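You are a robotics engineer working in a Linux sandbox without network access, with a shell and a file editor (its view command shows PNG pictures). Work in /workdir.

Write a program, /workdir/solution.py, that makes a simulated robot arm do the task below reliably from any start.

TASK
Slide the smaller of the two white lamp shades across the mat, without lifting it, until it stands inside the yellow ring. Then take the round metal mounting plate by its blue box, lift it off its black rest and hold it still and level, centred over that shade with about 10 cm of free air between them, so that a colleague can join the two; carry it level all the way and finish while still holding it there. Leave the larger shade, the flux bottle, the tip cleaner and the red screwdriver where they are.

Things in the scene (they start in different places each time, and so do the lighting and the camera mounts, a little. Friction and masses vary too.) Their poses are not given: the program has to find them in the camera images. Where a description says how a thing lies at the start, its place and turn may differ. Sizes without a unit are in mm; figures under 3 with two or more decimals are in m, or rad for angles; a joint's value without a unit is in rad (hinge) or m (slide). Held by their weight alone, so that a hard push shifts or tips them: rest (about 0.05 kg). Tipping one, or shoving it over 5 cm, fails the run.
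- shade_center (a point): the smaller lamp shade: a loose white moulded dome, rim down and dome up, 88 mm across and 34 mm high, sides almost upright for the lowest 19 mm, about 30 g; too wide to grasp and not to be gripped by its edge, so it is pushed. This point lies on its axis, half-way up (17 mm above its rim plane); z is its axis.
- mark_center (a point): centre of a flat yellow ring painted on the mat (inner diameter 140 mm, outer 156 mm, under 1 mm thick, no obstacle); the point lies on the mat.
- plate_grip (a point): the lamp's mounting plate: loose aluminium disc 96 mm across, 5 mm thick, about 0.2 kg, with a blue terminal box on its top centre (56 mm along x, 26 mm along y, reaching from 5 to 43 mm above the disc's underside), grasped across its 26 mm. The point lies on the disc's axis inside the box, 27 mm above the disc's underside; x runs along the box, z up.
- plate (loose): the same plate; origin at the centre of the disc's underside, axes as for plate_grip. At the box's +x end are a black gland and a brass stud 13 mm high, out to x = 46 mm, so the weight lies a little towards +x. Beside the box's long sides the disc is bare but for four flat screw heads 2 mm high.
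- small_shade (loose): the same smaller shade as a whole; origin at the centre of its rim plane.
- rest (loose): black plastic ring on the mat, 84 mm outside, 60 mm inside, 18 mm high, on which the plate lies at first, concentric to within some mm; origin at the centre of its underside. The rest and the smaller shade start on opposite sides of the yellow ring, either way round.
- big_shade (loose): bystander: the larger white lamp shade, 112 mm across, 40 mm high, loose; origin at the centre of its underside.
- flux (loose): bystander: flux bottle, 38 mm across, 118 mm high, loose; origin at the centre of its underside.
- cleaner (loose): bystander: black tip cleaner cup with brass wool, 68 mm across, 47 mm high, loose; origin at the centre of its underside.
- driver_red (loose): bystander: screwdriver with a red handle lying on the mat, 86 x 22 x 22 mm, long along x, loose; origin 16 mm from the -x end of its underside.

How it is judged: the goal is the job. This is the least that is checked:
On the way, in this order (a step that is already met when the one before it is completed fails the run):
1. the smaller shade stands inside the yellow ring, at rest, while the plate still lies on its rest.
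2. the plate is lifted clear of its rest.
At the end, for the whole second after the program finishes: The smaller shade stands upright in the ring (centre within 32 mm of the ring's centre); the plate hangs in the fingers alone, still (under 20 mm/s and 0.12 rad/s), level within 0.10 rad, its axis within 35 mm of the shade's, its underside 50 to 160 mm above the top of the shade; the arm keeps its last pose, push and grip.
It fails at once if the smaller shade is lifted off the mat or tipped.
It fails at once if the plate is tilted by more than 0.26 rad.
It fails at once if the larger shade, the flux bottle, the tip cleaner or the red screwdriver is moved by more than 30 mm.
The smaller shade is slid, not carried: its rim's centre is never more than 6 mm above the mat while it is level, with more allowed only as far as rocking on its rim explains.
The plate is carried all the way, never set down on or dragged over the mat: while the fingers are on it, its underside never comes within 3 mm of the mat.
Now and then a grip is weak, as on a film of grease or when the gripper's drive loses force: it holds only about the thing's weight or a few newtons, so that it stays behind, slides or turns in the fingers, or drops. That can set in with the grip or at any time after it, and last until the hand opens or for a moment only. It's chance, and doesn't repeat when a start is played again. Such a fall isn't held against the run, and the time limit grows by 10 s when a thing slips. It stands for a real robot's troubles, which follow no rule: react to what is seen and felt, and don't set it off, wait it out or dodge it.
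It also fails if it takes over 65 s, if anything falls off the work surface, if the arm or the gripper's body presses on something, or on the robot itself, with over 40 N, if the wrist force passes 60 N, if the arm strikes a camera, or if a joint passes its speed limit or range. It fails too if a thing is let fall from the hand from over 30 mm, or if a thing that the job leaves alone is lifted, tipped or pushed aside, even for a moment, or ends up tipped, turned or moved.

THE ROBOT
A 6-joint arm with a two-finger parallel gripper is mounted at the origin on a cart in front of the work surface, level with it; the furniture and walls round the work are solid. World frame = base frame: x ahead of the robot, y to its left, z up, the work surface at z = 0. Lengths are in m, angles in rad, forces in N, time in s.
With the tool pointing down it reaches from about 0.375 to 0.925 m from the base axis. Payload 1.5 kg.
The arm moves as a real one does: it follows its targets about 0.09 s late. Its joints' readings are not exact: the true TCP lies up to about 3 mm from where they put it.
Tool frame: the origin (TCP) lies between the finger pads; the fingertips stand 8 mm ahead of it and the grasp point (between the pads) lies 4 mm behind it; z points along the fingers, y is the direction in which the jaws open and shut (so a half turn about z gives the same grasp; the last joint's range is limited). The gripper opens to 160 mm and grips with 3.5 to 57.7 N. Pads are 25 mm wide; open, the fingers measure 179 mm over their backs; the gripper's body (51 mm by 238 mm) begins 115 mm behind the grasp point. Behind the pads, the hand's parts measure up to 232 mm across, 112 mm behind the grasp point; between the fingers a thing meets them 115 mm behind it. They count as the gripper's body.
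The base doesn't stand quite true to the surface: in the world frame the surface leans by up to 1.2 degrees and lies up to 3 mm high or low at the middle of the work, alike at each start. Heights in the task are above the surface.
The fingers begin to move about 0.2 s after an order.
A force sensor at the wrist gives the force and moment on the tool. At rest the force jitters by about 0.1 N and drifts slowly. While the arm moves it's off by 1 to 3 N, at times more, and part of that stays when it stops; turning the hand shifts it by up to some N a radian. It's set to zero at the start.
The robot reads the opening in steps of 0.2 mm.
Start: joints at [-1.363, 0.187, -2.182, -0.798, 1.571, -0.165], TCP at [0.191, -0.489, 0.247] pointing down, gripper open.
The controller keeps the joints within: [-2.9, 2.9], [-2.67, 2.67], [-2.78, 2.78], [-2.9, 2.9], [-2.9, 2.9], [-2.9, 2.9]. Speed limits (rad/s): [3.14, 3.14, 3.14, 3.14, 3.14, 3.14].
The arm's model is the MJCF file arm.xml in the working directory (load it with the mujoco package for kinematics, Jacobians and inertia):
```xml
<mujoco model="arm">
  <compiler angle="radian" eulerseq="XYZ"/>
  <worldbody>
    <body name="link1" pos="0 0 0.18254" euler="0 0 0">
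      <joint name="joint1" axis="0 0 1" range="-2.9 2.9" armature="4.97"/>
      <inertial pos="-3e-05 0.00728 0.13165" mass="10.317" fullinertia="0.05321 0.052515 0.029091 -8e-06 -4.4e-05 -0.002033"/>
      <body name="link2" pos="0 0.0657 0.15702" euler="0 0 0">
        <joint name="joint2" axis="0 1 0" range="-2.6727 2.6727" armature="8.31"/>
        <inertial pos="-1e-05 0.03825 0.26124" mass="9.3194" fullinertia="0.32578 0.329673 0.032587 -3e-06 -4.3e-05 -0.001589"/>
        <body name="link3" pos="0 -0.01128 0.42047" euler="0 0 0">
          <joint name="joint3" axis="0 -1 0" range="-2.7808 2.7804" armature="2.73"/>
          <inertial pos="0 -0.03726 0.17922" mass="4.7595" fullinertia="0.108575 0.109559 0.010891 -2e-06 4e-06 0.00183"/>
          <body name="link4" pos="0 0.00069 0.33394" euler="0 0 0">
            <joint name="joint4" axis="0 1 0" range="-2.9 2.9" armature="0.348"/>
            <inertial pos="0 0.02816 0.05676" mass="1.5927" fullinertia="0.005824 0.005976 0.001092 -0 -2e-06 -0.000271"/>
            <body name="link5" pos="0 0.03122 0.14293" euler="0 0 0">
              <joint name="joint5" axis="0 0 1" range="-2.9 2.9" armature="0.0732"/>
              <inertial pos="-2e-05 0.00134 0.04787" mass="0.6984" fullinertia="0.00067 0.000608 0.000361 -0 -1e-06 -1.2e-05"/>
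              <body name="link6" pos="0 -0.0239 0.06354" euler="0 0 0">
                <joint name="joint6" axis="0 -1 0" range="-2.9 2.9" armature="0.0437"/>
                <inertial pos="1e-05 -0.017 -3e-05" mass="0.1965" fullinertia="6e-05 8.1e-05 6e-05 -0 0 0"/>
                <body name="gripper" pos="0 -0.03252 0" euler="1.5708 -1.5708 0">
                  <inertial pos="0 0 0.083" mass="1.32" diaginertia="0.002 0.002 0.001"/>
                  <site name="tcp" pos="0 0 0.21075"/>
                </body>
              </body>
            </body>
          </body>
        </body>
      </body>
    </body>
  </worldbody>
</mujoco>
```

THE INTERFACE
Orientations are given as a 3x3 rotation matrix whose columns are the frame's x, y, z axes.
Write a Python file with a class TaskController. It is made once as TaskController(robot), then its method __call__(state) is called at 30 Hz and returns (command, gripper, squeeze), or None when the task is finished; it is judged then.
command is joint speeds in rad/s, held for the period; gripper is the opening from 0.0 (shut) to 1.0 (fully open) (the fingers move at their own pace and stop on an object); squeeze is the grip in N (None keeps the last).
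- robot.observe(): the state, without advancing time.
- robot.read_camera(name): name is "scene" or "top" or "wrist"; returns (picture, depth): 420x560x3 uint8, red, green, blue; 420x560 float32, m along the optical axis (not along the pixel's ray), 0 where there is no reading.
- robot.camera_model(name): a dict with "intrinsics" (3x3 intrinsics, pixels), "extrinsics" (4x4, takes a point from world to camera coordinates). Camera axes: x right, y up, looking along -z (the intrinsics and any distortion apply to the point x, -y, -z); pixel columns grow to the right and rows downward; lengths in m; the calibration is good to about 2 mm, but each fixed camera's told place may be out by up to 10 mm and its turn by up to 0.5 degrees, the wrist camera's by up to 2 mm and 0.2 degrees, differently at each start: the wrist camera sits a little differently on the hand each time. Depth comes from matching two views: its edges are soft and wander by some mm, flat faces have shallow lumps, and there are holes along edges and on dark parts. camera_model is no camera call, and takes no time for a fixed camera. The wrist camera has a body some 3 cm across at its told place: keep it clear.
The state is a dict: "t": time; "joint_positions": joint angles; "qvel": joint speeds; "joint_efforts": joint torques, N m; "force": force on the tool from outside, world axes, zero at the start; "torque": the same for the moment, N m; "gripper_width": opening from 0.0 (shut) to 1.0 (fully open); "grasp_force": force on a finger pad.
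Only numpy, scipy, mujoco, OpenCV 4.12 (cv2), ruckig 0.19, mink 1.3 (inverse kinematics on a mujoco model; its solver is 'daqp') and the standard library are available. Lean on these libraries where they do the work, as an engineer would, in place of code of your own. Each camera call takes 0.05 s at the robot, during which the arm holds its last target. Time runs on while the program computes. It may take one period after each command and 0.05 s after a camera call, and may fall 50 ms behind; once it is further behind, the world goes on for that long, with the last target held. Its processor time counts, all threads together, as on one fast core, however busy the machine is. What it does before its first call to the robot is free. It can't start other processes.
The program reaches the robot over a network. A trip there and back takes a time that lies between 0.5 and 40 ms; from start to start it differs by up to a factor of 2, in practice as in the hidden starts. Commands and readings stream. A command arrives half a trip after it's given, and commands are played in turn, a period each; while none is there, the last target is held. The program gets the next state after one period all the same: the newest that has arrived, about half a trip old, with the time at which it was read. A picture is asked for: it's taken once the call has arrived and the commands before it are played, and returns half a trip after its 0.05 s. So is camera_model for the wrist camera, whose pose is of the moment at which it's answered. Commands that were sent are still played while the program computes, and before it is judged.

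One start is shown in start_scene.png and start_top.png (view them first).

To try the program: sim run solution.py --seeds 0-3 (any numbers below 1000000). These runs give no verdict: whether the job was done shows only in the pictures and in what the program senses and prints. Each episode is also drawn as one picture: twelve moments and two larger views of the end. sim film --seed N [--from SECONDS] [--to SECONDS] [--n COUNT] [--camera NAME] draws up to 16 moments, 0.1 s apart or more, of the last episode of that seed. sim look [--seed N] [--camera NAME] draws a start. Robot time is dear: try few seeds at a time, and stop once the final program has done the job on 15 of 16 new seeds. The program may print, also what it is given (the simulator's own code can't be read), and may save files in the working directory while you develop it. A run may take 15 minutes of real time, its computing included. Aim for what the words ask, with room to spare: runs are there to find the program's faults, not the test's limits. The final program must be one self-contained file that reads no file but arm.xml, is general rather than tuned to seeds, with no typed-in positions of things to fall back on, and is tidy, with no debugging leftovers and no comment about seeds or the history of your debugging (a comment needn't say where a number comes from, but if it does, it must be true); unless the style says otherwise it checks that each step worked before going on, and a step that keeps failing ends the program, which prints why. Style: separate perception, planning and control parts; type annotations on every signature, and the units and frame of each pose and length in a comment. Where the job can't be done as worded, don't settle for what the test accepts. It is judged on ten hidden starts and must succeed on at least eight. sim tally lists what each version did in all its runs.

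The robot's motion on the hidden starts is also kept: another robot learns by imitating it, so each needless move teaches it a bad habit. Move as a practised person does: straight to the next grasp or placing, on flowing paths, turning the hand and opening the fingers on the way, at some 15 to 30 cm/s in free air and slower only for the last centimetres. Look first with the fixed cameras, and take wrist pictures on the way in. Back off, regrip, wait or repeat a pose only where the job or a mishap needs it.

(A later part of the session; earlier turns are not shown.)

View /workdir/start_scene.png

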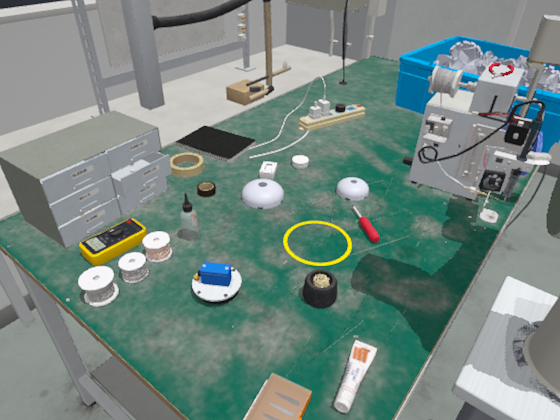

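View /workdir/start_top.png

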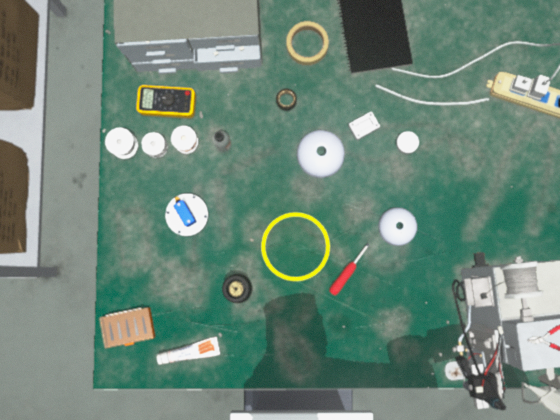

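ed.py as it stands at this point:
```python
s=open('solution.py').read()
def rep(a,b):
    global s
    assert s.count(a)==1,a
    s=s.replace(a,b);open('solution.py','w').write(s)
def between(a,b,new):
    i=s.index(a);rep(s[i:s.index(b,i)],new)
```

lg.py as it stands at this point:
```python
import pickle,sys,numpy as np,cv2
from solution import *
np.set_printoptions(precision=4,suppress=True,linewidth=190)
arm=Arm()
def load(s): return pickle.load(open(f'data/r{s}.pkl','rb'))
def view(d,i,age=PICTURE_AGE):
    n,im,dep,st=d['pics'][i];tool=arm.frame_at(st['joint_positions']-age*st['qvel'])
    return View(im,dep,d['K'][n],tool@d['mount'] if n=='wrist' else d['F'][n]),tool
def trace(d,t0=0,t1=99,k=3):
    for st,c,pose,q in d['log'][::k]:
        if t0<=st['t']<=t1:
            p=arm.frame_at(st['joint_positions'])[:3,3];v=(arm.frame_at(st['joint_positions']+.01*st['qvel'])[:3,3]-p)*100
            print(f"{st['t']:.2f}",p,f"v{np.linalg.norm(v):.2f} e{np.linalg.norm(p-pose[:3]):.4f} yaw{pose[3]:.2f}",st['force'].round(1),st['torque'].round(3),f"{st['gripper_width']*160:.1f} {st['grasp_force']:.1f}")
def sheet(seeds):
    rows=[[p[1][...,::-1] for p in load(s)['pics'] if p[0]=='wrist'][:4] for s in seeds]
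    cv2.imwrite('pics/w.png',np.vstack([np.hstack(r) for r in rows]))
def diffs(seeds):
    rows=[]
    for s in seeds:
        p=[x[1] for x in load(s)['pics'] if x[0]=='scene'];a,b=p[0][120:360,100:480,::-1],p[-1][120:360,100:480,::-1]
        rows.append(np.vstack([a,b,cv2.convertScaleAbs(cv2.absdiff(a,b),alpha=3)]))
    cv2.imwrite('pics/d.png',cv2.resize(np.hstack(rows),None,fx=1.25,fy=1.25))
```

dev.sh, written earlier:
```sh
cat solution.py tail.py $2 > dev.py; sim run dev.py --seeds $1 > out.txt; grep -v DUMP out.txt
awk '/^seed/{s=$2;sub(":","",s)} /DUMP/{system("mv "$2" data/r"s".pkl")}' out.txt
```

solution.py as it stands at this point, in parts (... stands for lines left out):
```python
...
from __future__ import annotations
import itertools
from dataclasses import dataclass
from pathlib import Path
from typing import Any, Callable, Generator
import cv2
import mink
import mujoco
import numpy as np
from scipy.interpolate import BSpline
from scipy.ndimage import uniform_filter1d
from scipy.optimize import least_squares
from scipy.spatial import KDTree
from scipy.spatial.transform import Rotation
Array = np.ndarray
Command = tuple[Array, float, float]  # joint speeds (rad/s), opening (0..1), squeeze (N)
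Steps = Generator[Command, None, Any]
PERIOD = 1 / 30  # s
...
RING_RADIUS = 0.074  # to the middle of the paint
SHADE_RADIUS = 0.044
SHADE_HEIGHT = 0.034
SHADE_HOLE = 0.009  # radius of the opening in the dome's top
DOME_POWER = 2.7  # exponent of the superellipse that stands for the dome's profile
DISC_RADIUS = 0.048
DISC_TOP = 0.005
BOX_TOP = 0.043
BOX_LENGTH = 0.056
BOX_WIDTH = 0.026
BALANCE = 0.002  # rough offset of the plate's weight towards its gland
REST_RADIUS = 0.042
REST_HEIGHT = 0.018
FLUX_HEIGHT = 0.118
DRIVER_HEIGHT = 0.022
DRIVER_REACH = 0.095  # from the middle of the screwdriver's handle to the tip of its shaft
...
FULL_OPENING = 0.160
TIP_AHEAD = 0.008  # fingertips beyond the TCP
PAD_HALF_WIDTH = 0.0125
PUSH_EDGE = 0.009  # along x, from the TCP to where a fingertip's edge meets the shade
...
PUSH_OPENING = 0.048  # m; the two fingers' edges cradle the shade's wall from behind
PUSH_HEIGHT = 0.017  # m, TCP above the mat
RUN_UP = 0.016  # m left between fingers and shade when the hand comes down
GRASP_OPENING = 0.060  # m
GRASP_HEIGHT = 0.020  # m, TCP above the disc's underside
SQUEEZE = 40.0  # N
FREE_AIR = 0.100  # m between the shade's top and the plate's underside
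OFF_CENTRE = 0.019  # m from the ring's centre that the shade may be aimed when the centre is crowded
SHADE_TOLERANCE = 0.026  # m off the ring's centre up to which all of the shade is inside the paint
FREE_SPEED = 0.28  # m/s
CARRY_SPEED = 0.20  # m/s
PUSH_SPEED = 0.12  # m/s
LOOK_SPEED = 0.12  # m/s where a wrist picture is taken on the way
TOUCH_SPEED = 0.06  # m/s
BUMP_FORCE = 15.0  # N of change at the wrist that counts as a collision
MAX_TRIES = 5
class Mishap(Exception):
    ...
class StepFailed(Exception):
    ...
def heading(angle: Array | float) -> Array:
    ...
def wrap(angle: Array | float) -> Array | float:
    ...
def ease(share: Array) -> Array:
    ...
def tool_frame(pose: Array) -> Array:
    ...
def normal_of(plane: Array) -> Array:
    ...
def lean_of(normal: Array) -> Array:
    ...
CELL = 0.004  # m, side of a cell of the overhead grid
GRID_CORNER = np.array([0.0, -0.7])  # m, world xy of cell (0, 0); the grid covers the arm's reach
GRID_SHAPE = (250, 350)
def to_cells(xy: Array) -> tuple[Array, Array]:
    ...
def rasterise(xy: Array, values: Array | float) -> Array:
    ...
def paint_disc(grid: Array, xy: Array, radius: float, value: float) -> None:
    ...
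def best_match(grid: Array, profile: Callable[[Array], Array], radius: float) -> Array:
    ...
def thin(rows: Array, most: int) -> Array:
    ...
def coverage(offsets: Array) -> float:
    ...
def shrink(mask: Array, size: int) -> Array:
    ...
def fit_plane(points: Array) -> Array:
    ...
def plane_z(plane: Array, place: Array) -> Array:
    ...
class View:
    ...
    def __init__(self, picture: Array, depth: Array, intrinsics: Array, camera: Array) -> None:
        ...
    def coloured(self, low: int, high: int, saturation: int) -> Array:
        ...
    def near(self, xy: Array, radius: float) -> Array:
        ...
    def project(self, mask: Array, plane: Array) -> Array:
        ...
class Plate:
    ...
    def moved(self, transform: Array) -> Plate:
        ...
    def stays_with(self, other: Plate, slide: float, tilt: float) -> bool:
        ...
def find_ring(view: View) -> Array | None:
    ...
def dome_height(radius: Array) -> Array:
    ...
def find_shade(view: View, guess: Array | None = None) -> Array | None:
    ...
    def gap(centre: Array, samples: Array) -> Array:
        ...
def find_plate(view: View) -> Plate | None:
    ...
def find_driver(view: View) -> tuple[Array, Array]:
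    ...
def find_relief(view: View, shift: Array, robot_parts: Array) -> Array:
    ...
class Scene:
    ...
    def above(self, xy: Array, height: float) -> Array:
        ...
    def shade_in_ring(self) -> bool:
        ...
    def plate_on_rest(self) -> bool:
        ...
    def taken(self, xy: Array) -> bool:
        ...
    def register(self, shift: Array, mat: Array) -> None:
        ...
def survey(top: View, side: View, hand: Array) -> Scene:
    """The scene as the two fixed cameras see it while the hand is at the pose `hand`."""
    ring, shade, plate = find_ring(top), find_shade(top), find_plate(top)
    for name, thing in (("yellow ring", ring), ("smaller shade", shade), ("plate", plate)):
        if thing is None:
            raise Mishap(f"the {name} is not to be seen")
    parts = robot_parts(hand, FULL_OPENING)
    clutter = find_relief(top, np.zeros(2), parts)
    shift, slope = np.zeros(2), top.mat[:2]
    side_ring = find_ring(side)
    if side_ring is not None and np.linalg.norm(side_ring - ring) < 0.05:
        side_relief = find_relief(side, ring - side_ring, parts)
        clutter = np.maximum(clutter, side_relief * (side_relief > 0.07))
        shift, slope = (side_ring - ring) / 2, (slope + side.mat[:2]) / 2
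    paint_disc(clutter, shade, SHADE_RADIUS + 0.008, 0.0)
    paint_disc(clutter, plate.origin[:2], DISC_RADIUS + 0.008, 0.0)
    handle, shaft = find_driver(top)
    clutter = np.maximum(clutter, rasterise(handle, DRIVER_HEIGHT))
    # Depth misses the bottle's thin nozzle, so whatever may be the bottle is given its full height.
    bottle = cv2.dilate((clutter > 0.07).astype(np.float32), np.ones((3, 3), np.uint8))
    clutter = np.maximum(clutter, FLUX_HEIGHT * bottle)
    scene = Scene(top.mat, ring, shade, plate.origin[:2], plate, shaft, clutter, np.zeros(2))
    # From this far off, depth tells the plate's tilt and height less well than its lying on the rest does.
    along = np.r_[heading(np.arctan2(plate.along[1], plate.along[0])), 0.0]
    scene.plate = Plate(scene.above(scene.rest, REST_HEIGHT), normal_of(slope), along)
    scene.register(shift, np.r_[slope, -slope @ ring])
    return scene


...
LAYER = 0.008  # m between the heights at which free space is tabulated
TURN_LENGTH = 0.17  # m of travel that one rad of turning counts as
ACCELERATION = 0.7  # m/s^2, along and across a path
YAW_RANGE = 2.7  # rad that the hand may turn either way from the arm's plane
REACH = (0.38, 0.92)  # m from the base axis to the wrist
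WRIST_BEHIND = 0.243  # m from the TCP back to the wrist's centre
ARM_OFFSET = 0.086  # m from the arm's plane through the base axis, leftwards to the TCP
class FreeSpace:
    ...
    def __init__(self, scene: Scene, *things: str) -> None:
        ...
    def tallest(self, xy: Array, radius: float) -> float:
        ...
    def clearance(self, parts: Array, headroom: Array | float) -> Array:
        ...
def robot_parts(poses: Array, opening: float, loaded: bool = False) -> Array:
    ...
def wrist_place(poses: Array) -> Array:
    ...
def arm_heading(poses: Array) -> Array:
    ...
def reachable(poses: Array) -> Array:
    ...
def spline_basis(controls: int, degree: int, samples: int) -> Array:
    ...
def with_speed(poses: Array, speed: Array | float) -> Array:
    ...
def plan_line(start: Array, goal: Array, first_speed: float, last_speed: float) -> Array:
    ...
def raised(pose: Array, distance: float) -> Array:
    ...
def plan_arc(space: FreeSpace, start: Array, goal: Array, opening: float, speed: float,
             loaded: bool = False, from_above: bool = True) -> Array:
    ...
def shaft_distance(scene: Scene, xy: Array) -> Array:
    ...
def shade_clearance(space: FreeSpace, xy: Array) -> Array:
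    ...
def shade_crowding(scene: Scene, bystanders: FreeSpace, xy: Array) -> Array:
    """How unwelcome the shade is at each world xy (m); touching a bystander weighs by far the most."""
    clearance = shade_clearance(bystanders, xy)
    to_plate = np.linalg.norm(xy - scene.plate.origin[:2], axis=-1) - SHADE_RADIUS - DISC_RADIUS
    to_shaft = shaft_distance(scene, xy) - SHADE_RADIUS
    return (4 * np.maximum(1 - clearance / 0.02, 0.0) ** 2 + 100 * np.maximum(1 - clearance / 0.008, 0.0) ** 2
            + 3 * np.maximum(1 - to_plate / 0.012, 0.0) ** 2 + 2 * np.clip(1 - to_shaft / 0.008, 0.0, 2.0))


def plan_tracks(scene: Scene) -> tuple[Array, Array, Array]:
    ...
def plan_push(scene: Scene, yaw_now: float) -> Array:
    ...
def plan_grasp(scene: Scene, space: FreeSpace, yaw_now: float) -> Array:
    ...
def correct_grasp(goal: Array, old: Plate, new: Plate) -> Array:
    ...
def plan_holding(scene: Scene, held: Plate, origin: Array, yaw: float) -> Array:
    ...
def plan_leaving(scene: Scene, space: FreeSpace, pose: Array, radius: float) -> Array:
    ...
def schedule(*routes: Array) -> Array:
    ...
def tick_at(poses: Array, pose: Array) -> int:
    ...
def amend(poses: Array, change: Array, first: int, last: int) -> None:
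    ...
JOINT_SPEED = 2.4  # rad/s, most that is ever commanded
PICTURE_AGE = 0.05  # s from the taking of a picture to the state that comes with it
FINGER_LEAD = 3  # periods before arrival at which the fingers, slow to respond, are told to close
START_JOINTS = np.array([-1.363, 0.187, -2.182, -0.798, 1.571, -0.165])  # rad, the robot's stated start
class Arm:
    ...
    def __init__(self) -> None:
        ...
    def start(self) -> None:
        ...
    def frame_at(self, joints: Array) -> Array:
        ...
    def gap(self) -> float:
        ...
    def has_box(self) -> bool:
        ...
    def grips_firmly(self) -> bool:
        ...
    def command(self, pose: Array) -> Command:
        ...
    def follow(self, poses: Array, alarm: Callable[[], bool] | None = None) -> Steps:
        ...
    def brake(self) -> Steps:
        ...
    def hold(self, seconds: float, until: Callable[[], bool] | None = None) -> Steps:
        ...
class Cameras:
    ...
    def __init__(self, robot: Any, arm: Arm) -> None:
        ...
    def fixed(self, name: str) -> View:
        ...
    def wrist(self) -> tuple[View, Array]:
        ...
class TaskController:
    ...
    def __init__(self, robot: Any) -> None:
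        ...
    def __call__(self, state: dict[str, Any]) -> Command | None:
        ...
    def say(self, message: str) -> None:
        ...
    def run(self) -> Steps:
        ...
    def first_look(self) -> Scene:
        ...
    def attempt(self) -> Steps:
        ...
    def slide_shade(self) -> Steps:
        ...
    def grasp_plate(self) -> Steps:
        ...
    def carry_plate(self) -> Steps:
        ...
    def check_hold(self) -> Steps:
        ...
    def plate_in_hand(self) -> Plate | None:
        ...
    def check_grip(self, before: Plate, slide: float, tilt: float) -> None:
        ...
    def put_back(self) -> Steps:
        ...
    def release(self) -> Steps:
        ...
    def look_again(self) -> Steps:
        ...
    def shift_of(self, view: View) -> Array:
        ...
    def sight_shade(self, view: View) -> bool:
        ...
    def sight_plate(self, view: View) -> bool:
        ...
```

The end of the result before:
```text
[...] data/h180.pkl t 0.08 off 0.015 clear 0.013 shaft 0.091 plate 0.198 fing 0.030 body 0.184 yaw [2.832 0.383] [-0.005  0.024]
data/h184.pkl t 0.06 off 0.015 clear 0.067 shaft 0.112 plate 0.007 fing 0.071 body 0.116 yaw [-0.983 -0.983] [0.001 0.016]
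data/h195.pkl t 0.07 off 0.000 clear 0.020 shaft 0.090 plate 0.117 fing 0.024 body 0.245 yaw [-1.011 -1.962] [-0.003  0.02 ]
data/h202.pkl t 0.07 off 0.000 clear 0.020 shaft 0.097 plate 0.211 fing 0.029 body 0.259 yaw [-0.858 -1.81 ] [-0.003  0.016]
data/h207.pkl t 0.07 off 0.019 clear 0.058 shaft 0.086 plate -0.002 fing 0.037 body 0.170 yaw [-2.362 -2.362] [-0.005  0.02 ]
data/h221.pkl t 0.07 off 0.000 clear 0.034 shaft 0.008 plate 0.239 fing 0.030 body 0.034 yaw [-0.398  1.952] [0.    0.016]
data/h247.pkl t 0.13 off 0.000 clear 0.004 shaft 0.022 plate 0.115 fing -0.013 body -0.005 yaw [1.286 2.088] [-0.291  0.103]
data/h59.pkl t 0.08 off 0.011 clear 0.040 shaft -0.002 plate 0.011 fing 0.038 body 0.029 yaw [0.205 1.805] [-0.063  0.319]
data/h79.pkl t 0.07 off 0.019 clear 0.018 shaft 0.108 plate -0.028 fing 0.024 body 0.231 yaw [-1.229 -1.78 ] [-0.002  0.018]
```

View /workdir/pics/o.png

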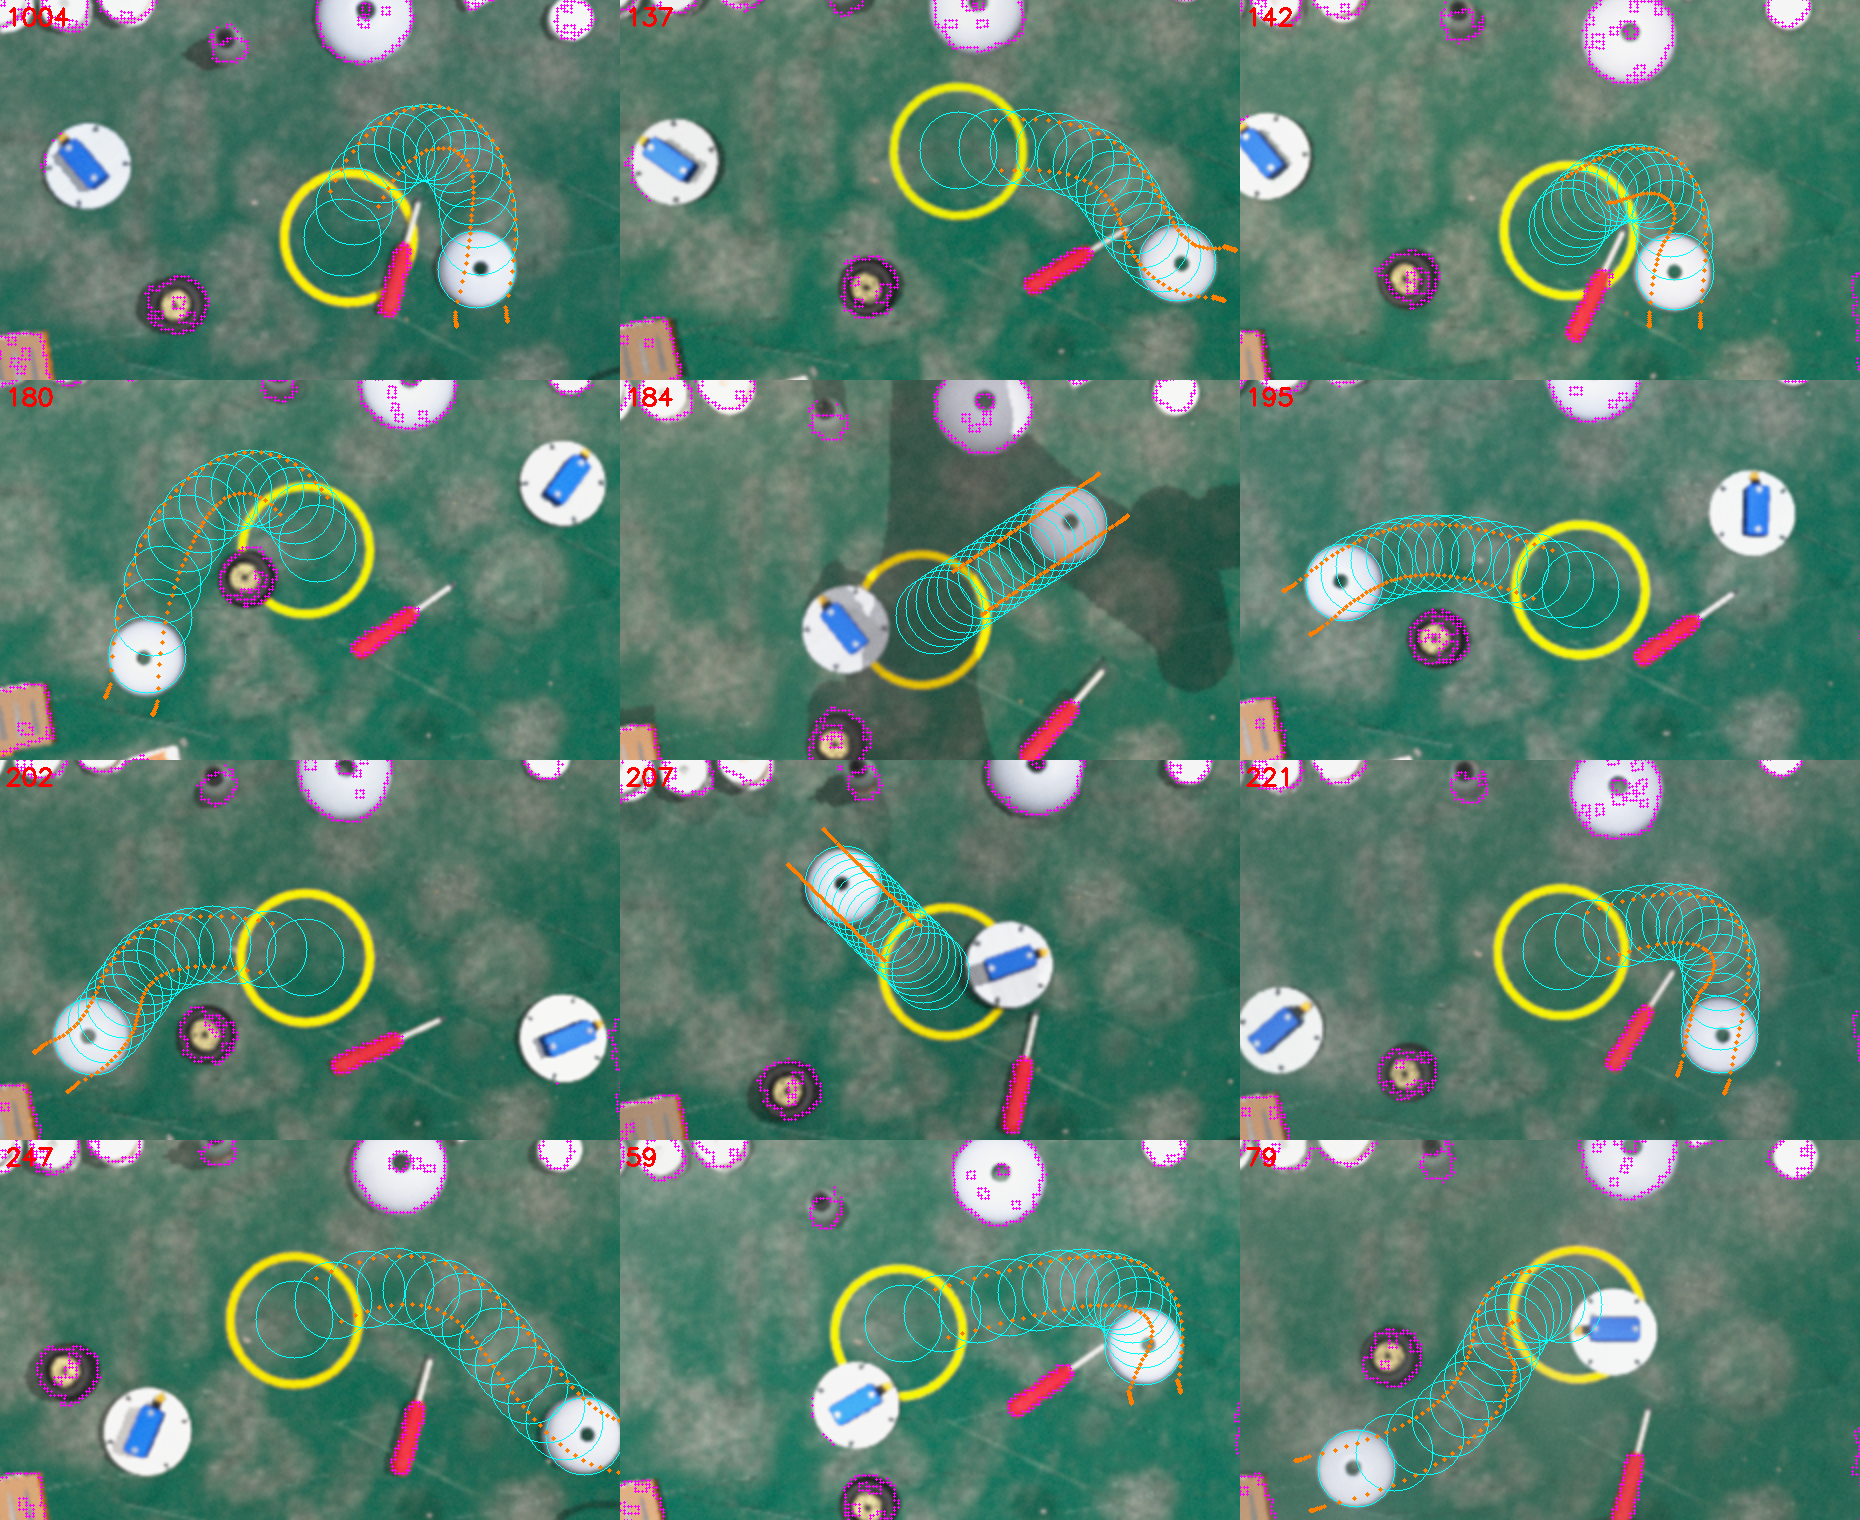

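```bash
cd /workdir; python - <<'E'
from ed import *
rep('''    paint_disc(clutter, shade, SHADE_RADIUS + 0.008, 0.0)
    paint_disc(clutter, plate.origin[:2], DISC_RADIUS + 0.008, 0.0)
''','''    # The shade and the plate are not clutter, nor is the low fringe that soft depth edges draw round them.
    own = np.zeros(GRID_SHAPE, np.float32)
    for margin, height in ((0.016, 0.032), (0.008, 0.09)):
        paint_disc(own, shade, SHADE_RADIUS + margin, height)
        paint_disc(own, plate.origin[:2], DISC_RADIUS + margin, height)
    clutter[clutter < own] = 0.0
''')
rep("+ 2 * np.clip(1 - to_shaft","+ 4 * np.clip(1 - to_shaft")
E
python off2.py; bash dev.sh 1004,180,79,247,207,1003 | grep -v drawn; python -c "
from lg import *
diffs([1004,180,79,247,207])"
```

View /workdir/pics/d.png

```text
data/h1004.pkl t 0.07 off 0.008 clear 0.018 shaft 0.014 plate 0.205 fing 0.036 body 0.044 yaw [-3.035 -0.286] [0.    0.018]
data/h137.pkl t 0.12 off 0.000 clear 0.018 shaft -0.030 plate 0.223 fing 0.015 body 0.029 yaw [1.172 1.674] [-0.274  0.14 ]
data/h142.pkl t 0.08 off 0.004 clear 0.016 shaft 0.011 plate 0.252 fing 0.033 body 0.072 yaw [-3.155 -0.157] [-0.002  0.025]
data/h180.pkl t 0.08 off 0.015 clear 0.013 shaft 0.091 plate 0.198 fing 0.030 body 0.184 yaw [2.832 0.383] [-0.005  0.024]
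data/h184.pkl t 0.07 off 0.015 clear 0.067 shaft 0.112 plate 0.007 fing 0.071 body 0.116 yaw [-0.983 -0.983] [0.001 0.016]
data/h195.pkl t 0.06 off 0.000 clear 0.020 shaft 0.090 plate 0.117 fing 0.024 body 0.245 yaw [-1.011 -1.962] [-0.003  0.02 ]
data/h202.pkl t 0.07 off 0.000 clear 0.020 shaft 0.097 plate 0.211 fing 0.029 body 0.259 yaw [-0.858 -1.81 ] [-0.003  0.016]
data/h207.pkl t 0.07 off 0.019 clear 0.058 shaft 0.086 plate -0.002 fing 0.037 body 0.170 yaw [-2.362 -2.362] [-0.005  0.02 ]
data/h221.pkl t 0.07 off 0.000 clear 0.034 shaft 0.008 plate 0.239 fing 0.030 body 0.034 yaw [-0.398  1.952] [0.    0.016]
data/h247.pkl t 0.12 off 0.000 clear 0.000 shaft 0.022 plate 0.115 fing -0.013 body -0.008 yaw [1.286 2.088] [-0.291  0.103]
data/h59.pkl t 0.07 off 0.011 clear 0.040 shaft -0.002 plate 0.011 fing 0.038 body 0.029 yaw [0.205 1.805] [-0.063  0.319]
data/h79.pkl t 0.06 off 0.019 clear 0.018 shaft 0.108 plate -0.028 fing 0.024 body 0.231 yaw [-1.229 -1.78 ] [-0.002  0.018]
seed 1004: ran (17.13 s, 0.26 s of it while the program computed)
  peaks (forces smoothed over 0.04 s; joint_speed as a share of its limit): {'wrist_N': 4.64, 'joint_speed': 0.46}
  printed:
     9.8 s  The shade stands 8 mm from the ring's centre.
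    15.8 s  Done: the plate hangs 100 mm over the shade, 4 mm off its axis, tilted 0.003 rad.
seed 180: ran (21.71 s, 0.37 s of it while the program computed)
  peaks (forces smoothed over 0.04 s; joint_speed as a share of its limit): {'wrist_N': 4.47, 'joint_speed': 0.36}
  printed:
    12.1 s  The shade stands 14 mm from the ring's centre.
    15.6 s  Mishap: the grip went weak.
    20.3 s  Done: the plate hangs 100 mm over the shade, 8 mm off its axis, tilted 0.002 rad.
seed 79: ran (16.68 s, 0.27 s of it while the program computed)
  peaks (forces smoothed over 0.04 s; joint_speed as a share of its limit): {'wrist_N': 4.86, 'joint_speed': 0.42}
  printed:
    11.0 s  The shade stands 21 mm from the ring's centre.
    11.0 s  The plate stood in the ring, so the shade has nudged it by about 28 mm.
    15.3 s  Done: the plate hangs 100 mm over the shade, 4 mm off its axis, tilted 0.003 rad.
seed 247: stopped at 3.77 s: the force at the wrist passed 60 N (3.77 s, 0.27 s of it while the program computed)
  peaks (forces smoothed over 0.04 s; joint_speed as a share of its limit): {'wrist_N': 61.23, 'joint_speed': 0.52}
seed 207: ran (13.09 s, 0.28 s of it while the program computed)
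  peaks (forces smoothed over 0.04 s; joint_speed as a share of its limit): {'wrist_N': 5.07, 'joint_speed': 0.53}
  printed:
     7.1 s  The shade stands 18 mm from the ring's centre.
     7.1 s  The plate stood in the ring, so the shade has nudged it by about 1 mm.
    11.7 s  Done: the plate hangs 100 mm over the shade, 5 mm off its axis, tilted 0.004 rad.
seed 1003: ran (15.72 s, 0.23 s of it while the program computed)
  peaks (forces smoothed over 0.04 s; joint_speed as a share of its limit): {'wrist_N': 4.93, 'joint_speed': 0.3}
  printed:
     8.7 s  The shade stands 8 mm from the ring's centre.
    14.3 s  Done: the plate hangs 100 mm over the shade, 1 mm off its axis, tilted 0.001 rad.
6 run
Traceback (most recent call last):
  File "<string>", line 3, in <module>
    diffs([1004,180,79,247,207])
    ~~~~~^^^^^^^^^^^^^^^^^^^^^^^
  File "/workdir/lg.py", line 20, in diffs
    p=[x[1] for x in load(s)['pics'] if x[0]=='scene'];a,b=p[0][120:360,100:480,::-1],p[-1][120:360,100:480,::-1]
                     ~~~~^^^
  File "/workdir/lg.py", line 5, in load
    def load(s): return pickle.load(open(f'data/r{s}.pkl','rb'))
                                    ~~~~^^^^^^^^^^^^^^^^^^^^^^^
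FileNotFoundError: [Errno 2] No such file or directory: 'data/r247.pkl'
```

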